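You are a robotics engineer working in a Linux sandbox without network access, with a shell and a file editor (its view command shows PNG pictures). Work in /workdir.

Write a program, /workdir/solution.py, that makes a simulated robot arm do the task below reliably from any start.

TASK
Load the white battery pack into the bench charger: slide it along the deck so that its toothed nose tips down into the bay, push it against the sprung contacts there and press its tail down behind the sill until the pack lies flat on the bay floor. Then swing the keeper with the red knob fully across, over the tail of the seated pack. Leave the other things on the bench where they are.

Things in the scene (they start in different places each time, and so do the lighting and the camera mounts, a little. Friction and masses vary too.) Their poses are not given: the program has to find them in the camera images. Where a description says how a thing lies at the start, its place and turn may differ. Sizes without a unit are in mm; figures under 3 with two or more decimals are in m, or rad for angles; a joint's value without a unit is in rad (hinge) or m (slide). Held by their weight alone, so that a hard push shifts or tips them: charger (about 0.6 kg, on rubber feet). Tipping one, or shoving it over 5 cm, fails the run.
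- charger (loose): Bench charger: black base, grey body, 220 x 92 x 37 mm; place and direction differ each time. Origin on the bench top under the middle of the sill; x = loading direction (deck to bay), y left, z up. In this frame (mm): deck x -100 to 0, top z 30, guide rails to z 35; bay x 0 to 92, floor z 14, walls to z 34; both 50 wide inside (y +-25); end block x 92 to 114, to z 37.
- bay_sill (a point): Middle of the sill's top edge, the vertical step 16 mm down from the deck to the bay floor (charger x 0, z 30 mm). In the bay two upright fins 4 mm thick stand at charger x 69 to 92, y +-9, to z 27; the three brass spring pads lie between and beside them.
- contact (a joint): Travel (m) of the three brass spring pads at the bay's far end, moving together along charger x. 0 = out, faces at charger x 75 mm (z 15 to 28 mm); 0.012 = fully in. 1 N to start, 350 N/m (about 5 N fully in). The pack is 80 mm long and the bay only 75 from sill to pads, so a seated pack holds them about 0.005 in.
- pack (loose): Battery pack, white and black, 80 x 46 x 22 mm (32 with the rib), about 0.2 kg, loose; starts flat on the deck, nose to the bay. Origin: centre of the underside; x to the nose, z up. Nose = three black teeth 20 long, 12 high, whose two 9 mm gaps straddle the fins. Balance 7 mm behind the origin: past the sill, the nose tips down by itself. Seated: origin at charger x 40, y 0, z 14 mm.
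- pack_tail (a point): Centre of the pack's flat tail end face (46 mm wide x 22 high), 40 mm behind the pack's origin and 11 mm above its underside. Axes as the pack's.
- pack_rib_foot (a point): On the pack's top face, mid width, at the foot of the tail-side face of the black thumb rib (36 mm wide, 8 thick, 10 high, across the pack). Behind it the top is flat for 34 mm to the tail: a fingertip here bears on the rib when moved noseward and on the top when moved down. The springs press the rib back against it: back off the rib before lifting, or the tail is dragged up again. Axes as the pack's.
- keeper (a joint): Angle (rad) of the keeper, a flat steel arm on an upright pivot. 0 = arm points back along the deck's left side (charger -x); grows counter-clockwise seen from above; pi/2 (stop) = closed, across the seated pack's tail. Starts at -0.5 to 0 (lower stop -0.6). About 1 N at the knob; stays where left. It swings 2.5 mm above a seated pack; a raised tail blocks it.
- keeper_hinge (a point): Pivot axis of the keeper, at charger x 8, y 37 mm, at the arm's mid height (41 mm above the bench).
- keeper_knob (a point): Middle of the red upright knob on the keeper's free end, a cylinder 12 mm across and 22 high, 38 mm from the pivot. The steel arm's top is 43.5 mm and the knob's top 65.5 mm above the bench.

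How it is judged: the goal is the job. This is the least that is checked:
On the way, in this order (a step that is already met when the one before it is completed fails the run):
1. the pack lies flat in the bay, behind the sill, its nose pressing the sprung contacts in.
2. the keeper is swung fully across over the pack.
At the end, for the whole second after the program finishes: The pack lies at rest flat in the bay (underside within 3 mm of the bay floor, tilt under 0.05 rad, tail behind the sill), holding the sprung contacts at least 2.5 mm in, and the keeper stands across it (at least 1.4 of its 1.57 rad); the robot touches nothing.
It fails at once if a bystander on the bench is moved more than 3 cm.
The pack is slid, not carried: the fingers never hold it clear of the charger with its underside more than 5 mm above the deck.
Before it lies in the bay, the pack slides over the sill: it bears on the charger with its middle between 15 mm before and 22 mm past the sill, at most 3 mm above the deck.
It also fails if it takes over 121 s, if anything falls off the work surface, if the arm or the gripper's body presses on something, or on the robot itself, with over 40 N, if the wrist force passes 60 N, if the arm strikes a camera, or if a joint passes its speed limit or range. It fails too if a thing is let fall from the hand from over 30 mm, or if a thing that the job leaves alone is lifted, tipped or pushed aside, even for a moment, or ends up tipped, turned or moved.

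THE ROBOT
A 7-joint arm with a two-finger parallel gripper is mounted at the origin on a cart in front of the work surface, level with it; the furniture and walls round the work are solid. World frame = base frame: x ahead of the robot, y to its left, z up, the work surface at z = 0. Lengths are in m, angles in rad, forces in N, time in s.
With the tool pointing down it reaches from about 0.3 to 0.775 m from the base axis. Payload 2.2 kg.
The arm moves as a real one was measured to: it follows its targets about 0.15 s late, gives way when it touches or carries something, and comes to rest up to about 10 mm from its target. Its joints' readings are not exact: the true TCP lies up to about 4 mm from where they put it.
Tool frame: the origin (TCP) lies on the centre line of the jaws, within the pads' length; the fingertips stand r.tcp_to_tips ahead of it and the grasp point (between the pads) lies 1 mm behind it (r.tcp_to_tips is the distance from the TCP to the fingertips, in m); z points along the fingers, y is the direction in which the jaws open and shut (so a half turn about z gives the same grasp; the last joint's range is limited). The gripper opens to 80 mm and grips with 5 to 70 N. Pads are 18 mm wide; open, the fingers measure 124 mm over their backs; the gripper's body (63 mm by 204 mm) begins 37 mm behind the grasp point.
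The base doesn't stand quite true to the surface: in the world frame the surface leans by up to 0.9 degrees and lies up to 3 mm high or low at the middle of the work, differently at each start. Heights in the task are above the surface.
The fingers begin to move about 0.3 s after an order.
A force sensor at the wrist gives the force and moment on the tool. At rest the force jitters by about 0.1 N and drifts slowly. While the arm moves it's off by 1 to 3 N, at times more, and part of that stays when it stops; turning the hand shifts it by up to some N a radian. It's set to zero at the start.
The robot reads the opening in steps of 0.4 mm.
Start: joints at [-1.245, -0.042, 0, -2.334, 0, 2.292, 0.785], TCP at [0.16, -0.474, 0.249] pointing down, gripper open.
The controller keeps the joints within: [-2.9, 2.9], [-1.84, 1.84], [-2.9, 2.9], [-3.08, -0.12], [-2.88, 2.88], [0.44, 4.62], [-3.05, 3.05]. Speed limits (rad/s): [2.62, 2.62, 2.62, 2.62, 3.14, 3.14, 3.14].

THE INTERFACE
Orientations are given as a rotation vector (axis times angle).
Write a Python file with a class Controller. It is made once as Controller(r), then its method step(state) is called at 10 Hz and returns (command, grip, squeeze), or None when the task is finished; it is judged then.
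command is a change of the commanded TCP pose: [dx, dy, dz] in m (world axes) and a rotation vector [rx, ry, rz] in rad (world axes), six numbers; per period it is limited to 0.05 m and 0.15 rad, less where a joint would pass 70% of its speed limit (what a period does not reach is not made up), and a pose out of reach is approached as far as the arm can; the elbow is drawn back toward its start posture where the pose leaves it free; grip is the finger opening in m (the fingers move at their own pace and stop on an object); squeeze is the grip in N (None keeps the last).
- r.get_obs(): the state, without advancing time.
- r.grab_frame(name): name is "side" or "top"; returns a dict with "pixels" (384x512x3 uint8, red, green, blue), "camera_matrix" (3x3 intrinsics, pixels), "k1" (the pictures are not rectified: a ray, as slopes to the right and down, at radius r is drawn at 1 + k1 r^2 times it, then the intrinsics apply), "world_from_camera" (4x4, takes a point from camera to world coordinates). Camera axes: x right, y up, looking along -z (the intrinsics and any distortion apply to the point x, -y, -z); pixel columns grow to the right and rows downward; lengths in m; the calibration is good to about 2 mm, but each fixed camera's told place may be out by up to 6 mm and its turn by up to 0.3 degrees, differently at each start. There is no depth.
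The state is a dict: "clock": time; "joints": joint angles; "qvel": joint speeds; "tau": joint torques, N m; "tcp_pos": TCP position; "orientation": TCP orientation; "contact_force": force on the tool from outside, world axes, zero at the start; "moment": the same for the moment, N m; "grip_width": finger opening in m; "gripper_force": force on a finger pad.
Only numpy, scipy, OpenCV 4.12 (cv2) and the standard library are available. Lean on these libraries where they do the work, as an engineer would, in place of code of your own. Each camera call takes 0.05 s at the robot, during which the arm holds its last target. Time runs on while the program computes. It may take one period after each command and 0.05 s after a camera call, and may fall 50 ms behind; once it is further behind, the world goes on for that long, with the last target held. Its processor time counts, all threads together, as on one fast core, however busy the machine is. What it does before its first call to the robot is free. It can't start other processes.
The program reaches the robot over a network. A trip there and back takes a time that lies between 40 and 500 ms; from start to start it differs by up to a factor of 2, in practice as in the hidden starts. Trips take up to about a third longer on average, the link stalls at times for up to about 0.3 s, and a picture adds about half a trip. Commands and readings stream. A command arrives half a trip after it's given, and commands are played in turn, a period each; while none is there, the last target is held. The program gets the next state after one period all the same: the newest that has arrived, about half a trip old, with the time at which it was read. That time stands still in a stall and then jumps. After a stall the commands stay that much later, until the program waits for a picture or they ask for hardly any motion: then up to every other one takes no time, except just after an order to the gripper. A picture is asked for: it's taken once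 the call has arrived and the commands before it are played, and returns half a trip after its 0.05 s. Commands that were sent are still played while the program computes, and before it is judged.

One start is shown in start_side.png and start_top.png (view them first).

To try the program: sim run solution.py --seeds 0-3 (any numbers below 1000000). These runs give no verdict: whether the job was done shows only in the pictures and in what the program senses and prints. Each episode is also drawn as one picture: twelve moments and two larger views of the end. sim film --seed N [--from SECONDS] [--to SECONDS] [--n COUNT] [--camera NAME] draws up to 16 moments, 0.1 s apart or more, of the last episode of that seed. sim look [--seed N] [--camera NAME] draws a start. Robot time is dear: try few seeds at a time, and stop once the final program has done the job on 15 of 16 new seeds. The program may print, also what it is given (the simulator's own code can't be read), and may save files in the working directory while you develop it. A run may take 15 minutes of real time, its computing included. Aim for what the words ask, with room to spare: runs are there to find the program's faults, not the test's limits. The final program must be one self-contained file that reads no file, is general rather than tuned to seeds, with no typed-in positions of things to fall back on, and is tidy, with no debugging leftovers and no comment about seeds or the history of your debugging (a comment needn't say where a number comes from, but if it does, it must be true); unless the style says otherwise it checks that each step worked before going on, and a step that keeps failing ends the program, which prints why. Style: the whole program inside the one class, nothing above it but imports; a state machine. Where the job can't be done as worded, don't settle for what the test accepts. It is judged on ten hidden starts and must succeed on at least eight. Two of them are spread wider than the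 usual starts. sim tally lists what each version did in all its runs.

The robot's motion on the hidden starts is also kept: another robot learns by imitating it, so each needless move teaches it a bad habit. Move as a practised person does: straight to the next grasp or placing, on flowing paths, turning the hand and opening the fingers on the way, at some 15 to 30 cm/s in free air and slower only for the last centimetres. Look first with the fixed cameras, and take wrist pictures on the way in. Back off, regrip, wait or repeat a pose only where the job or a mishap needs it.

View /workdir/start_side.png

View /workdir/start_top.png

```bash
cd /workdir; ls -la; sim --help; sim run --help; sim look --help; sim film --help; nproc; python3 -V
```

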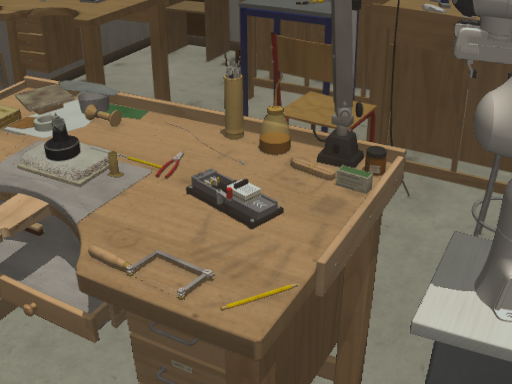

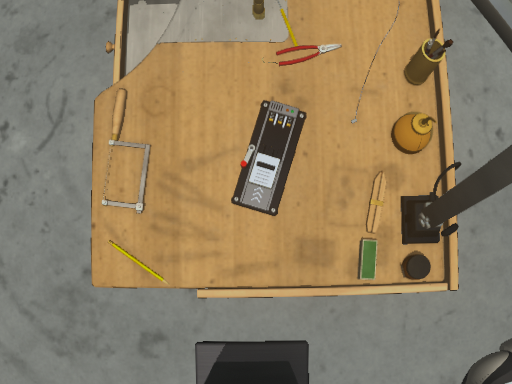

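```text
total 476
drwxr-xr-x  3 agent agent   4096 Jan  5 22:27 .
drwxr-xr-x 23 root  root    4096 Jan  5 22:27 ..
drwxr-xr-x  2 agent agent   4096 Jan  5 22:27 pics
-rw-r--r--  1 agent agent 243082 Jan  1  1970 start_side.png
-rw-r--r--  1 agent agent 227017 Jan  1  1970 start_top.png
usage: sim [-h] {run,look,film,tally} ...

positional arguments:
  {run,look,film,tally}

options:
  -h, --help            show this help message and exit
usage: sim run [-h] [--seeds SEEDS] [--film] program

positional arguments:
  program

options:
  -h, --help     show this help message and exit
  --seeds SEEDS
  --film
usage: sim look [-h] [--seed SEED] [--camera CAMERA]

options:
  -h, --help       show this help message and exit
  --seed SEED
  --camera CAMERA
usage: sim film [-h] [--seed SEED] [--from START] [--to STOP] [--n N]
                [--camera CAMERA]

options:
  -h, --help       show this help message and exit
  --seed SEED
  --from START
  --to STOP
  --n N
  --camera CAMERA
4
Python 3.13.15
```

```bash
cd /workdir; mkdir -p data; cat > cap.py <<'E'
import numpy as np, pickle, os, time
class Controller:
    def __init__(s,r):
        s.r=r
    def step(s,st):
        d={n:s.r.grab_frame(n) for n in ('top','side')}
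        d['st']=st; d['tips']=s.r.tcp_to_tips
        k='%.6f'%d['top']['world_from_camera'][0][3]
        pickle.dump(d,open('data/f_%s.pkl'%k,'wb'))
        print('KEY',k, s.r.get_obs()['clock'])
        return None
E
time sim run cap.py --seeds 0-11; ls data pics; sim tally
```

```text
seed 0: ran (2.84 s)
  peaks (forces smoothed over 0.04 s; joint_speed as a share of its limit): {'wrist_N': 0.06, 'joint_speed': 0.0}
  printed:
    KEY 0.407936 1.3083
seed 1: ran (2.49 s)
  peaks (forces smoothed over 0.04 s; joint_speed as a share of its limit): {'wrist_N': 0.05, 'joint_speed': 0.0}
  printed:
    KEY 0.424325 0.9917
seed 2: ran (2.53 s)
  peaks (forces smoothed over 0.04 s; joint_speed as a share of its limit): {'wrist_N': 0.07, 'joint_speed': 0.0}
  printed:
    KEY 0.389949 1.05
seed 3: ran (2.64 s)
  peaks (forces smoothed over 0.04 s; joint_speed as a share of its limit): {'wrist_N': 0.06, 'joint_speed': 0.0}
  printed:
    KEY 0.388225 1.1333
seed 4: ran (2.93 s)
  peaks (forces smoothed over 0.04 s; joint_speed as a share of its limit): {'wrist_N': 0.05, 'joint_speed': 0.0}
  printed:
    KEY 0.421563 1.35
seed 5: ran (2.58 s)
  peaks (forces smoothed over 0.04 s; joint_speed as a share of its limit): {'wrist_N': 0.06, 'joint_speed': 0.0}
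  printed:
    KEY 0.384355 1.075
seed 6: ran (2.57 s)
  peaks (forces smoothed over 0.04 s; joint_speed as a share of its limit): {'wrist_N': 0.05, 'joint_speed': 0.0}
  printed:
    KEY 0.406662 1.0667
seed 7: ran (2.7 s)
  peaks (forces smoothed over 0.04 s; joint_speed as a share of its limit): {'wrist_N': 0.08, 'joint_speed': 0.0}
  printed:
    KEY 0.399099 1.1917
seed 8: ran (2.89 s)
  peaks (forces smoothed over 0.04 s; joint_speed as a share of its limit): {'wrist_N': 0.07, 'joint_speed': 0.0}
  printed:
    KEY 0.390063 1.35
seed 9: ran (2.93 s)
  peaks (forces smoothed over 0.04 s; joint_speed as a share of its limit): {'wrist_N': 0.04, 'joint_speed': 0.0}
  printed:
    KEY 0.395582 1.375
seed 10: ran (2.6 s)
  peaks (forces smoothed over 0.04 s; joint_speed as a share of its limit): {'wrist_N': 0.06, 'joint_speed': 0.0}
  printed:
    KEY 0.410828 1.1
seed 11: ran (2.94 s)
  peaks (forces smoothed over 0.04 s; joint_speed as a share of its limit): {'wrist_N': 0.05, 'joint_speed': 0.0}
  printed:
    KEY 0.376937 1.3833
12 run
data:
f_0.376937.pkl
f_0.384355.pkl
f_0.388225.pkl
f_0.389949.pkl
f_0.390063.pkl
f_0.395582.pkl
f_0.399099.pkl
f_0.406662.pkl
f_0.407936.pkl
f_0.410828.pkl
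f_0.421563.pkl
f_0.424325.pkl

pics:
version 1, cap.py: 12 runs, on seeds 0-11; peak wrist force 0 N, highest fall 0 mm, largest shift of a thing to be left alone 0 mm
The program as it stands hasn't run.

real	0m19.986s
user	0m0.027s
sys	0m0.000s
```

```bash
cd /workdir; i=0; for k in 0.407936 0.424325 0.389949 0.388225 0.421563 0.384355 0.406662 0.399099 0.390063 0.395582 0.410828 0.376937; do mv data/f_$k.pkl data/s$i.pkl; i=$((i+1)); done
cat > v.py <<'E'
import pickle,cv2,numpy as np
np.set_printoptions(precision=4,suppress=True)
D=[pickle.load(open(f'data/s{i}.pkl','rb')) for i in range(12)]
for d in D[:3]:
  for n in('top','side'): print({k:v for k,v in d[n].items() if k!='pixels'})
print(D[0]['st'],D[0]['tips'])
for n in('top','side'):
  cv2.imwrite(n+'.png',np.vstack([np.hstack([D[r*4+c][n]['pixels'][...,::-1] for c in range(4)]) for r in range(3)]))
E
python3 v.py
```

View /workdir/top.png

View /workdir/side.png

```text
{'camera_matrix': array([[695.5691,   0.    , 261.5859],
       [  0.    , 695.5691, 183.7655],
       [  0.    ,   0.    ,   1.    ]]), 'k1': -0.4347670918636652, 'world_from_camera': array([[ 0.0027,  0.9932, -0.1163,  0.4079],
       [-1.    ,  0.0019, -0.0067, -0.0241],
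       [-0.0064,  0.1163,  0.9932,  1.3728],
       [ 0.    ,  0.    ,  0.    ,  1.    ]])}
{'camera_matrix': array([[638.4155,   0.    , 256.532 ],
       [  0.    , 638.4155, 189.0374],
       [  0.    ,   0.    ,   1.    ]]), 'k1': -0.285261472996824, 'world_from_camera': array([[-0.883 ,  0.2131, -0.4182, -0.0164],
       [-0.4691, -0.4326,  0.7699,  0.9824],
       [-0.0169,  0.876 ,  0.482 ,  0.7072],
       [ 0.    ,  0.    ,  0.    ,  1.    ]])}
{'camera_matrix': array([[695.5691,   0.    , 261.5859],
       [  0.    , 695.5691, 183.7655],
       [  0.    ,   0.    ,   1.    ]]), 'k1': -0.4347670918636652, 'world_from_camera': array([[-0.0192,  0.9966, -0.0797,  0.4243],
       [-0.9998, -0.0186,  0.0074, -0.0222],
       [ 0.0059,  0.0799,  0.9968,  1.367 ],
       [ 0.    ,  0.    ,  0.    ,  1.    ]])}
{'camera_matrix': array([[638.4155,   0.    , 256.532 ],
       [  0.    , 638.4155, 189.0374],
       [  0.    ,   0.    ,   1.    ]]), 'k1': -0.285261472996824, 'world_from_camera': array([[-0.8911,  0.2295, -0.3914,  0.01  ],
       [-0.4537, -0.4412,  0.7742,  0.9939],
       [ 0.005 ,  0.8675,  0.4973,  0.7249],
       [ 0.    ,  0.    ,  0.    ,  1.    ]])}
{'camera_matrix': array([[695.5691,   0.    , 261.5859],
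       [  0.    , 695.5691, 183.7655],
       [  0.    ,   0.    ,   1.    ]]), 'k1': -0.4347670918636652, 'world_from_camera': array([[-0.0293,  0.9928, -0.1158,  0.3899],
       [-0.9994, -0.031 , -0.0131, -0.0453],
       [-0.0166,  0.1153,  0.9932,  1.3933],
       [ 0.    ,  0.    ,  0.    ,  1.    ]])}
{'camera_matrix': array([[638.4155,   0.    , 256.532 ],
       [  0.    , 638.4155, 189.0374],
       [  0.    ,   0.    ,   1.    ]]), 'k1': -0.285261472996824, 'world_from_camera': array([[-0.8796,  0.2114, -0.4261,  0.0042],
       [-0.4747, -0.4473,  0.758 ,  0.9808],
       [-0.0304,  0.869 ,  0.4938,  0.7227],
       [ 0.    ,  0.    ,  0.    ,  1.    ]])}
{'clock': 0.0, 'joints': array([-1.2451, -0.0426,  0.0001, -2.3373,  0.    ,  2.2922,  0.7854]), 'qvel': array([-0.0033, -0.0016, -0.0027, -0.0003,  0.0014,  0.0051,  0.0005]), 'tau': array([ -0.0695, -26.8109,  -0.1055,  21.4411,   0.4772,   2.4764,
         0.0403]), 'tcp_pos': array([ 0.1596, -0.4725,  0.2483]), 'orientation': array([-2.5511,  1.8309,  0.0031]), 'contact_force': array([0., 0., 0.]), 'moment': array([-0.0016, -0.001 , -0.0024]), 'gripper_force': 0.0, 'grip_width': 0.080514} 0.008
```

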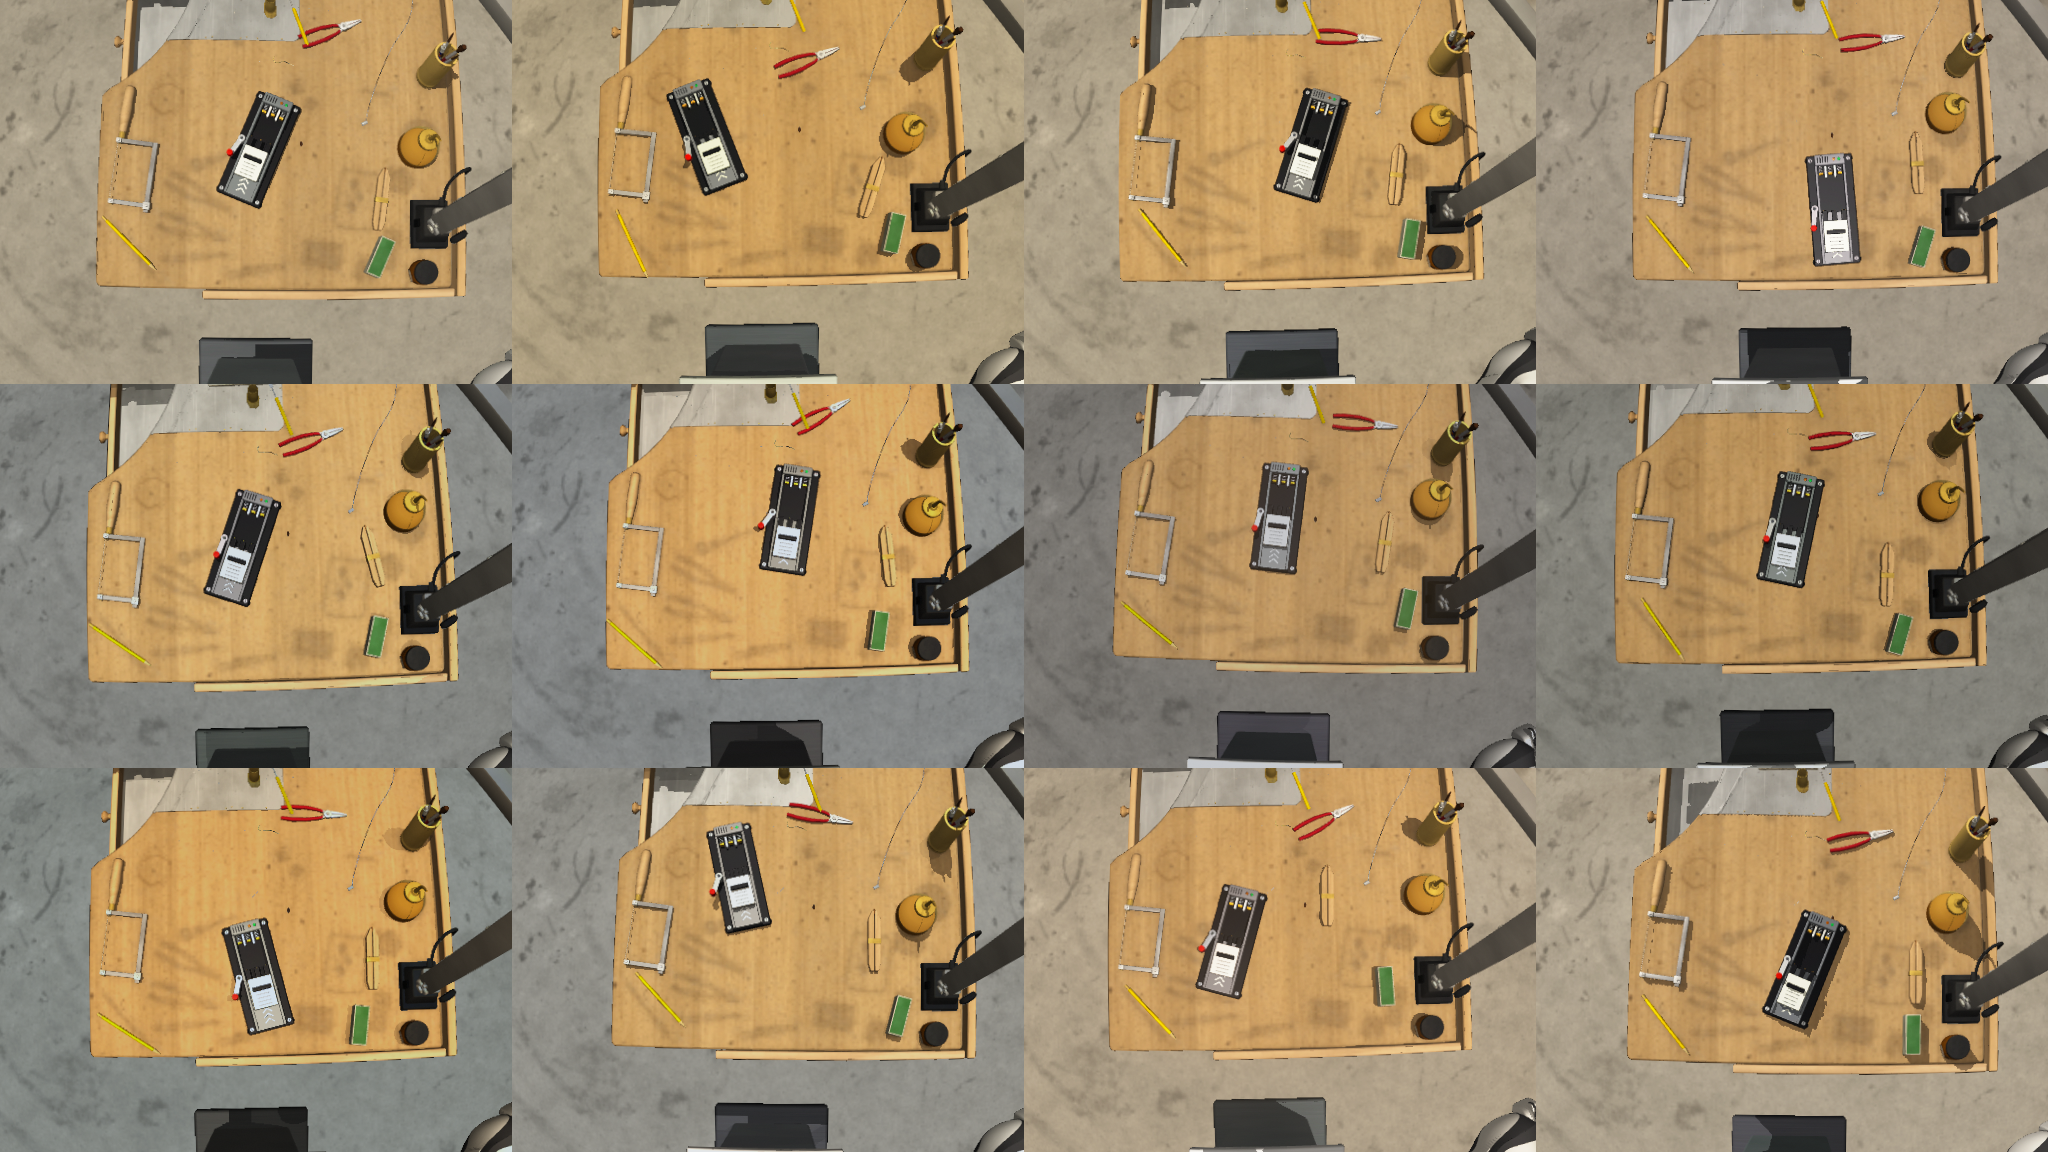

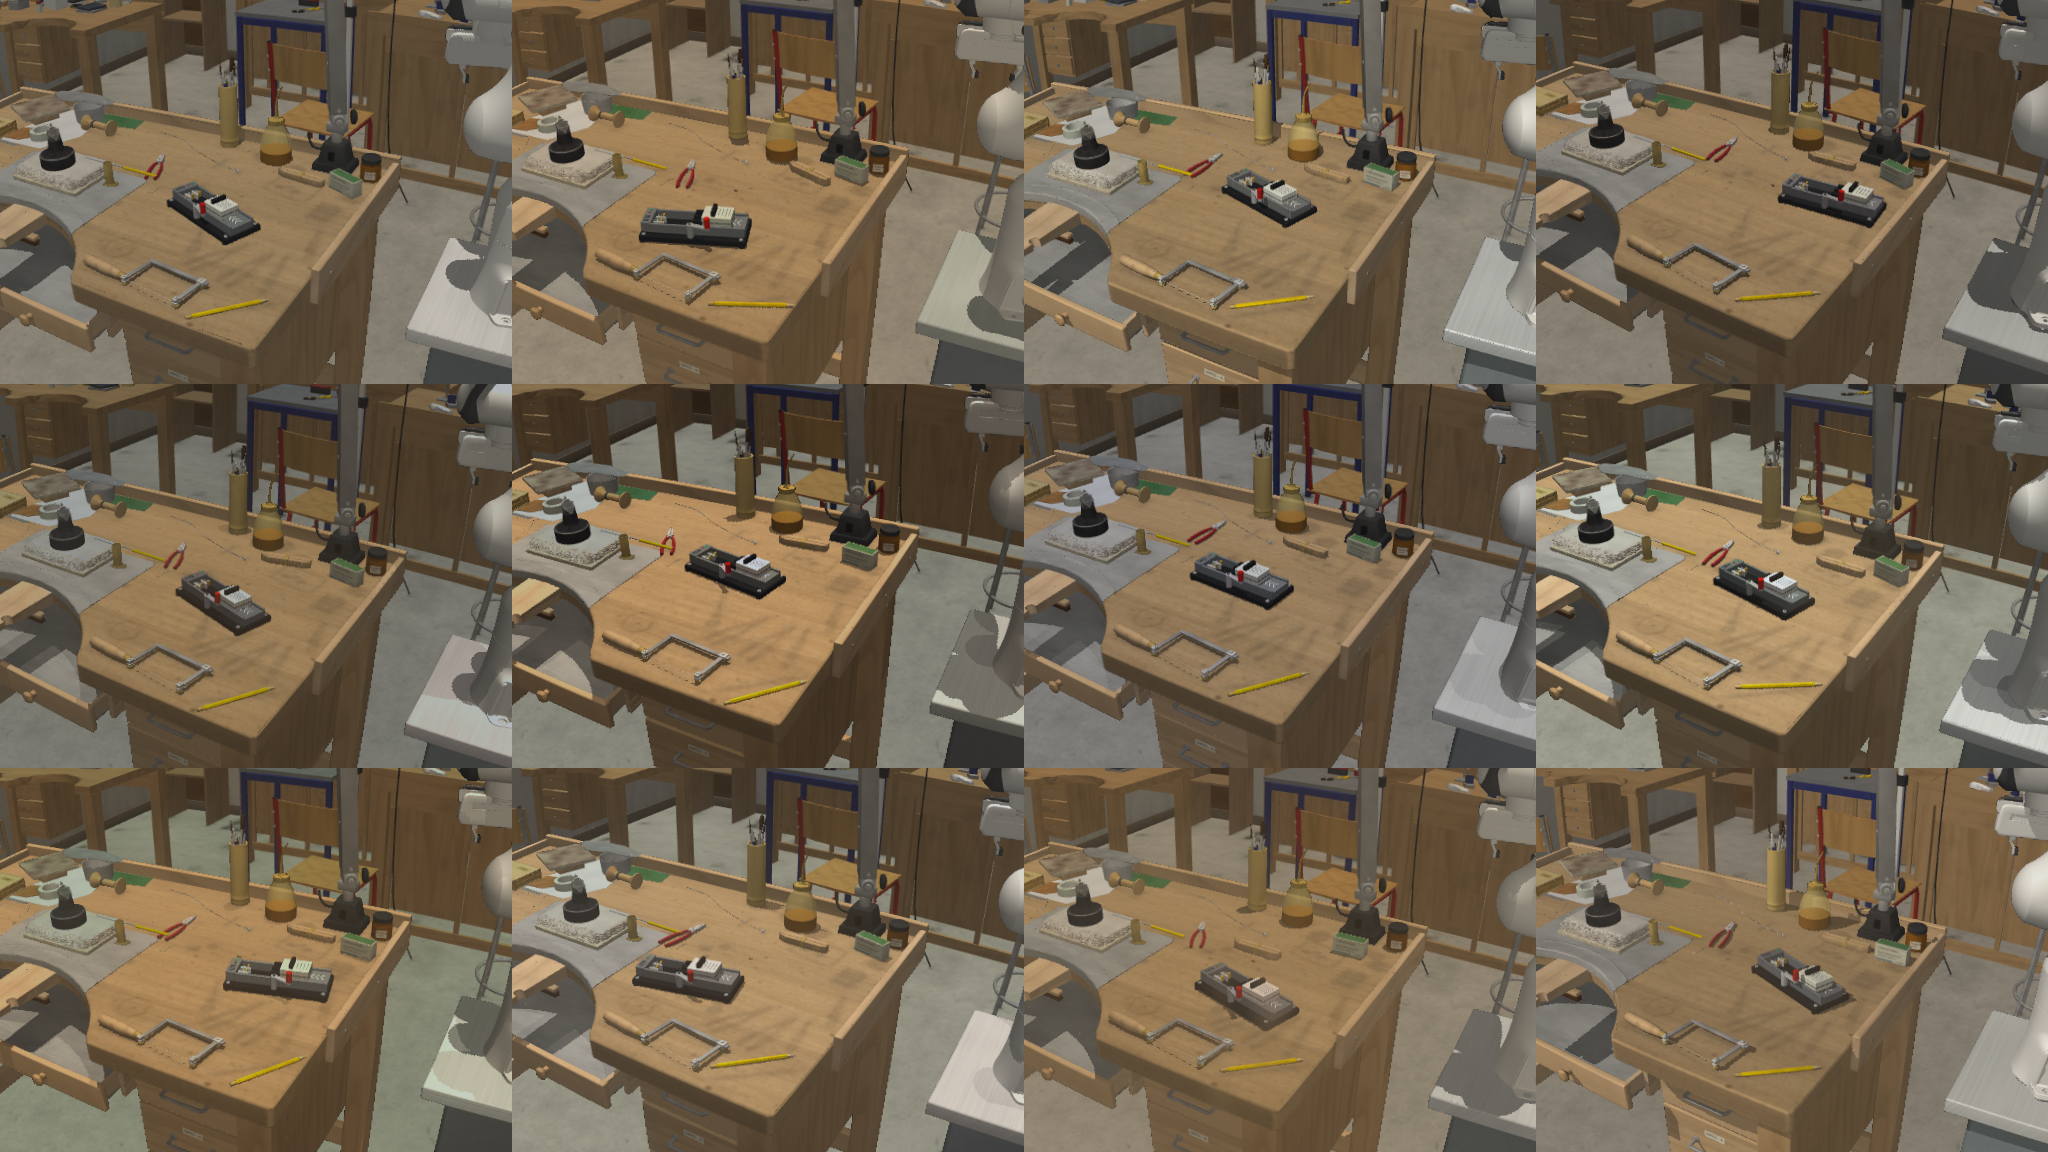

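```bash
cd /workdir; cat > lib.py <<'E'
import pickle,cv2,numpy as np
np.set_printoptions(precision=4,suppress=True,linewidth=200)
def proj(f,P):
    T=f['world_from_camera'];q=(np.asarray(P)-T[:3,3])@T[:3,:3]
    s=np.stack([q[...,0],-q[...,1]],-1)/-q[...,2:]
    s=s*(1+f['k1']*(s**2).sum(-1,keepdims=True));K=f['camera_matrix']
    return s*[K[0,0],K[1,1]]+K[:2,2]
def ray(f,uv):
    s=cv2.undistortPointsIter(np.array(uv,float).reshape(-1,1,2),f['camera_matrix'],np.array([f['k1'],0,0,0]),None,None,(3,50,1e-9)).reshape(-1,2)
    T=f['world_from_camera'];return T[:3,3],np.c_[s[:,0],-s[:,1],-np.ones(len(s))]@T[:3,:3].T
def onz(f,uv,z):
    o,d=ray(f,uv);return o+d*((z-o[2])/d[:,2:])
def ortho(f,c,yaw,z,xr,yr,res):
    x,y=np.meshgrid(np.arange(*xr,res),np.arange(yr[1],yr[0],-res))
    P=np.stack([c[0]+x*np.cos(yaw)-y*np.sin(yaw),c[1]+x*np.sin(yaw)+y*np.cos(yaw),0*x+z],-1)
    uv=proj(f,P).astype('f4');return cv2.remap(f['pixels'],uv[...,0],uv[...,1],cv2.INTER_CUBIC)
E
cat > v2.py <<'E'
from lib import *
O=[];S=[]
for i in range(12):
    d=pickle.load(open(f'data/s{i}.pkl','rb'));f=d['top']
    p=f['pixels'].astype(float);m=((p[...,0]-p[...,2])<35).astype('u1')
    m=cv2.morphologyEx(m,cv2.MORPH_CLOSE,np.ones((3,3)))
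    for c in cv2.findContours(m,cv2.RETR_LIST,cv2.CHAIN_APPROX_NONE)[0]:
        if 3500<cv2.contourArea(c)<6500:
            (x,y),(w,h),a=cv2.minAreaRect(onz(f,c,.01)[:,:2].astype('f4'))
            if w<h:w,h,a=h,w,a-90
            if abs(w-.22)<.02 and h<.11:
                print(i,x,y,w,h,a);O.append(ortho(f,(x,y),np.radians(a),.03,(-.13,.13),(-.06,.07),.0004))
                u,v=proj(d['side'],[x,y,.02]).astype(int);S.append(cv2.resize(d['side']['pixels'][v-40:v+40,u-65:u+65],None,fx=5,fy=5,interpolation=cv2.INTER_CUBIC))
for n,L in(('top',O),('side',S)):
    cv2.imwrite(n+'.png',np.vstack([np.hstack(L[r*3:r*3+3]) for r in range(len(L)//3)])[...,::-1])
E
python3 v2.py
```

View /workdir/top.png

View /workdir/side.png

```text
0 0.6403375267982483 -0.008141502737998962 0.22436998784542084 0.09941565245389938 -22.34430694580078
1 0.632530927658081 0.1014389842748642 0.2235950082540512 0.09611143171787262 20.611526489257812
2 0.6328940987586975 -0.07933268696069717 0.2243475466966629 0.10008876770734787 -18.65545654296875
3 0.49604564905166626 -0.09610739350318909 0.22011540830135345 0.0937933474779129 3.807044744491577
4 0.6152818202972412 -0.0011746138334274292 0.221770778298378 0.09398523718118668 -19.657257080078125
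5 0.6586505770683289 -0.06163198500871658 0.22279483079910278 0.10134056210517883 -9.846534729003906
6 0.6500300765037537 -0.020962245762348175 0.22485408186912537 0.09615015238523483 -5.725929260253906
7 0.6230707168579102 -0.039769068360328674 0.2251434028148651 0.09453809261322021 -12.384323120117188
8 0.5132014155387878 -0.025288201868534088 0.22051586210727692 0.10024694353342056 13.156998634338379
9 0.7142255306243896 0.06750938296318054 0.22589915990829468 0.10065765678882599 13.006567001342773
10 0.5773575305938721 0.06448335200548172 0.22137153148651123 0.10276179760694504 -16.09973907470703
11 0.5360509157180786 -0.039707064628601074 0.22310931980609894 0.09505650401115417 -21.649612426757812
```

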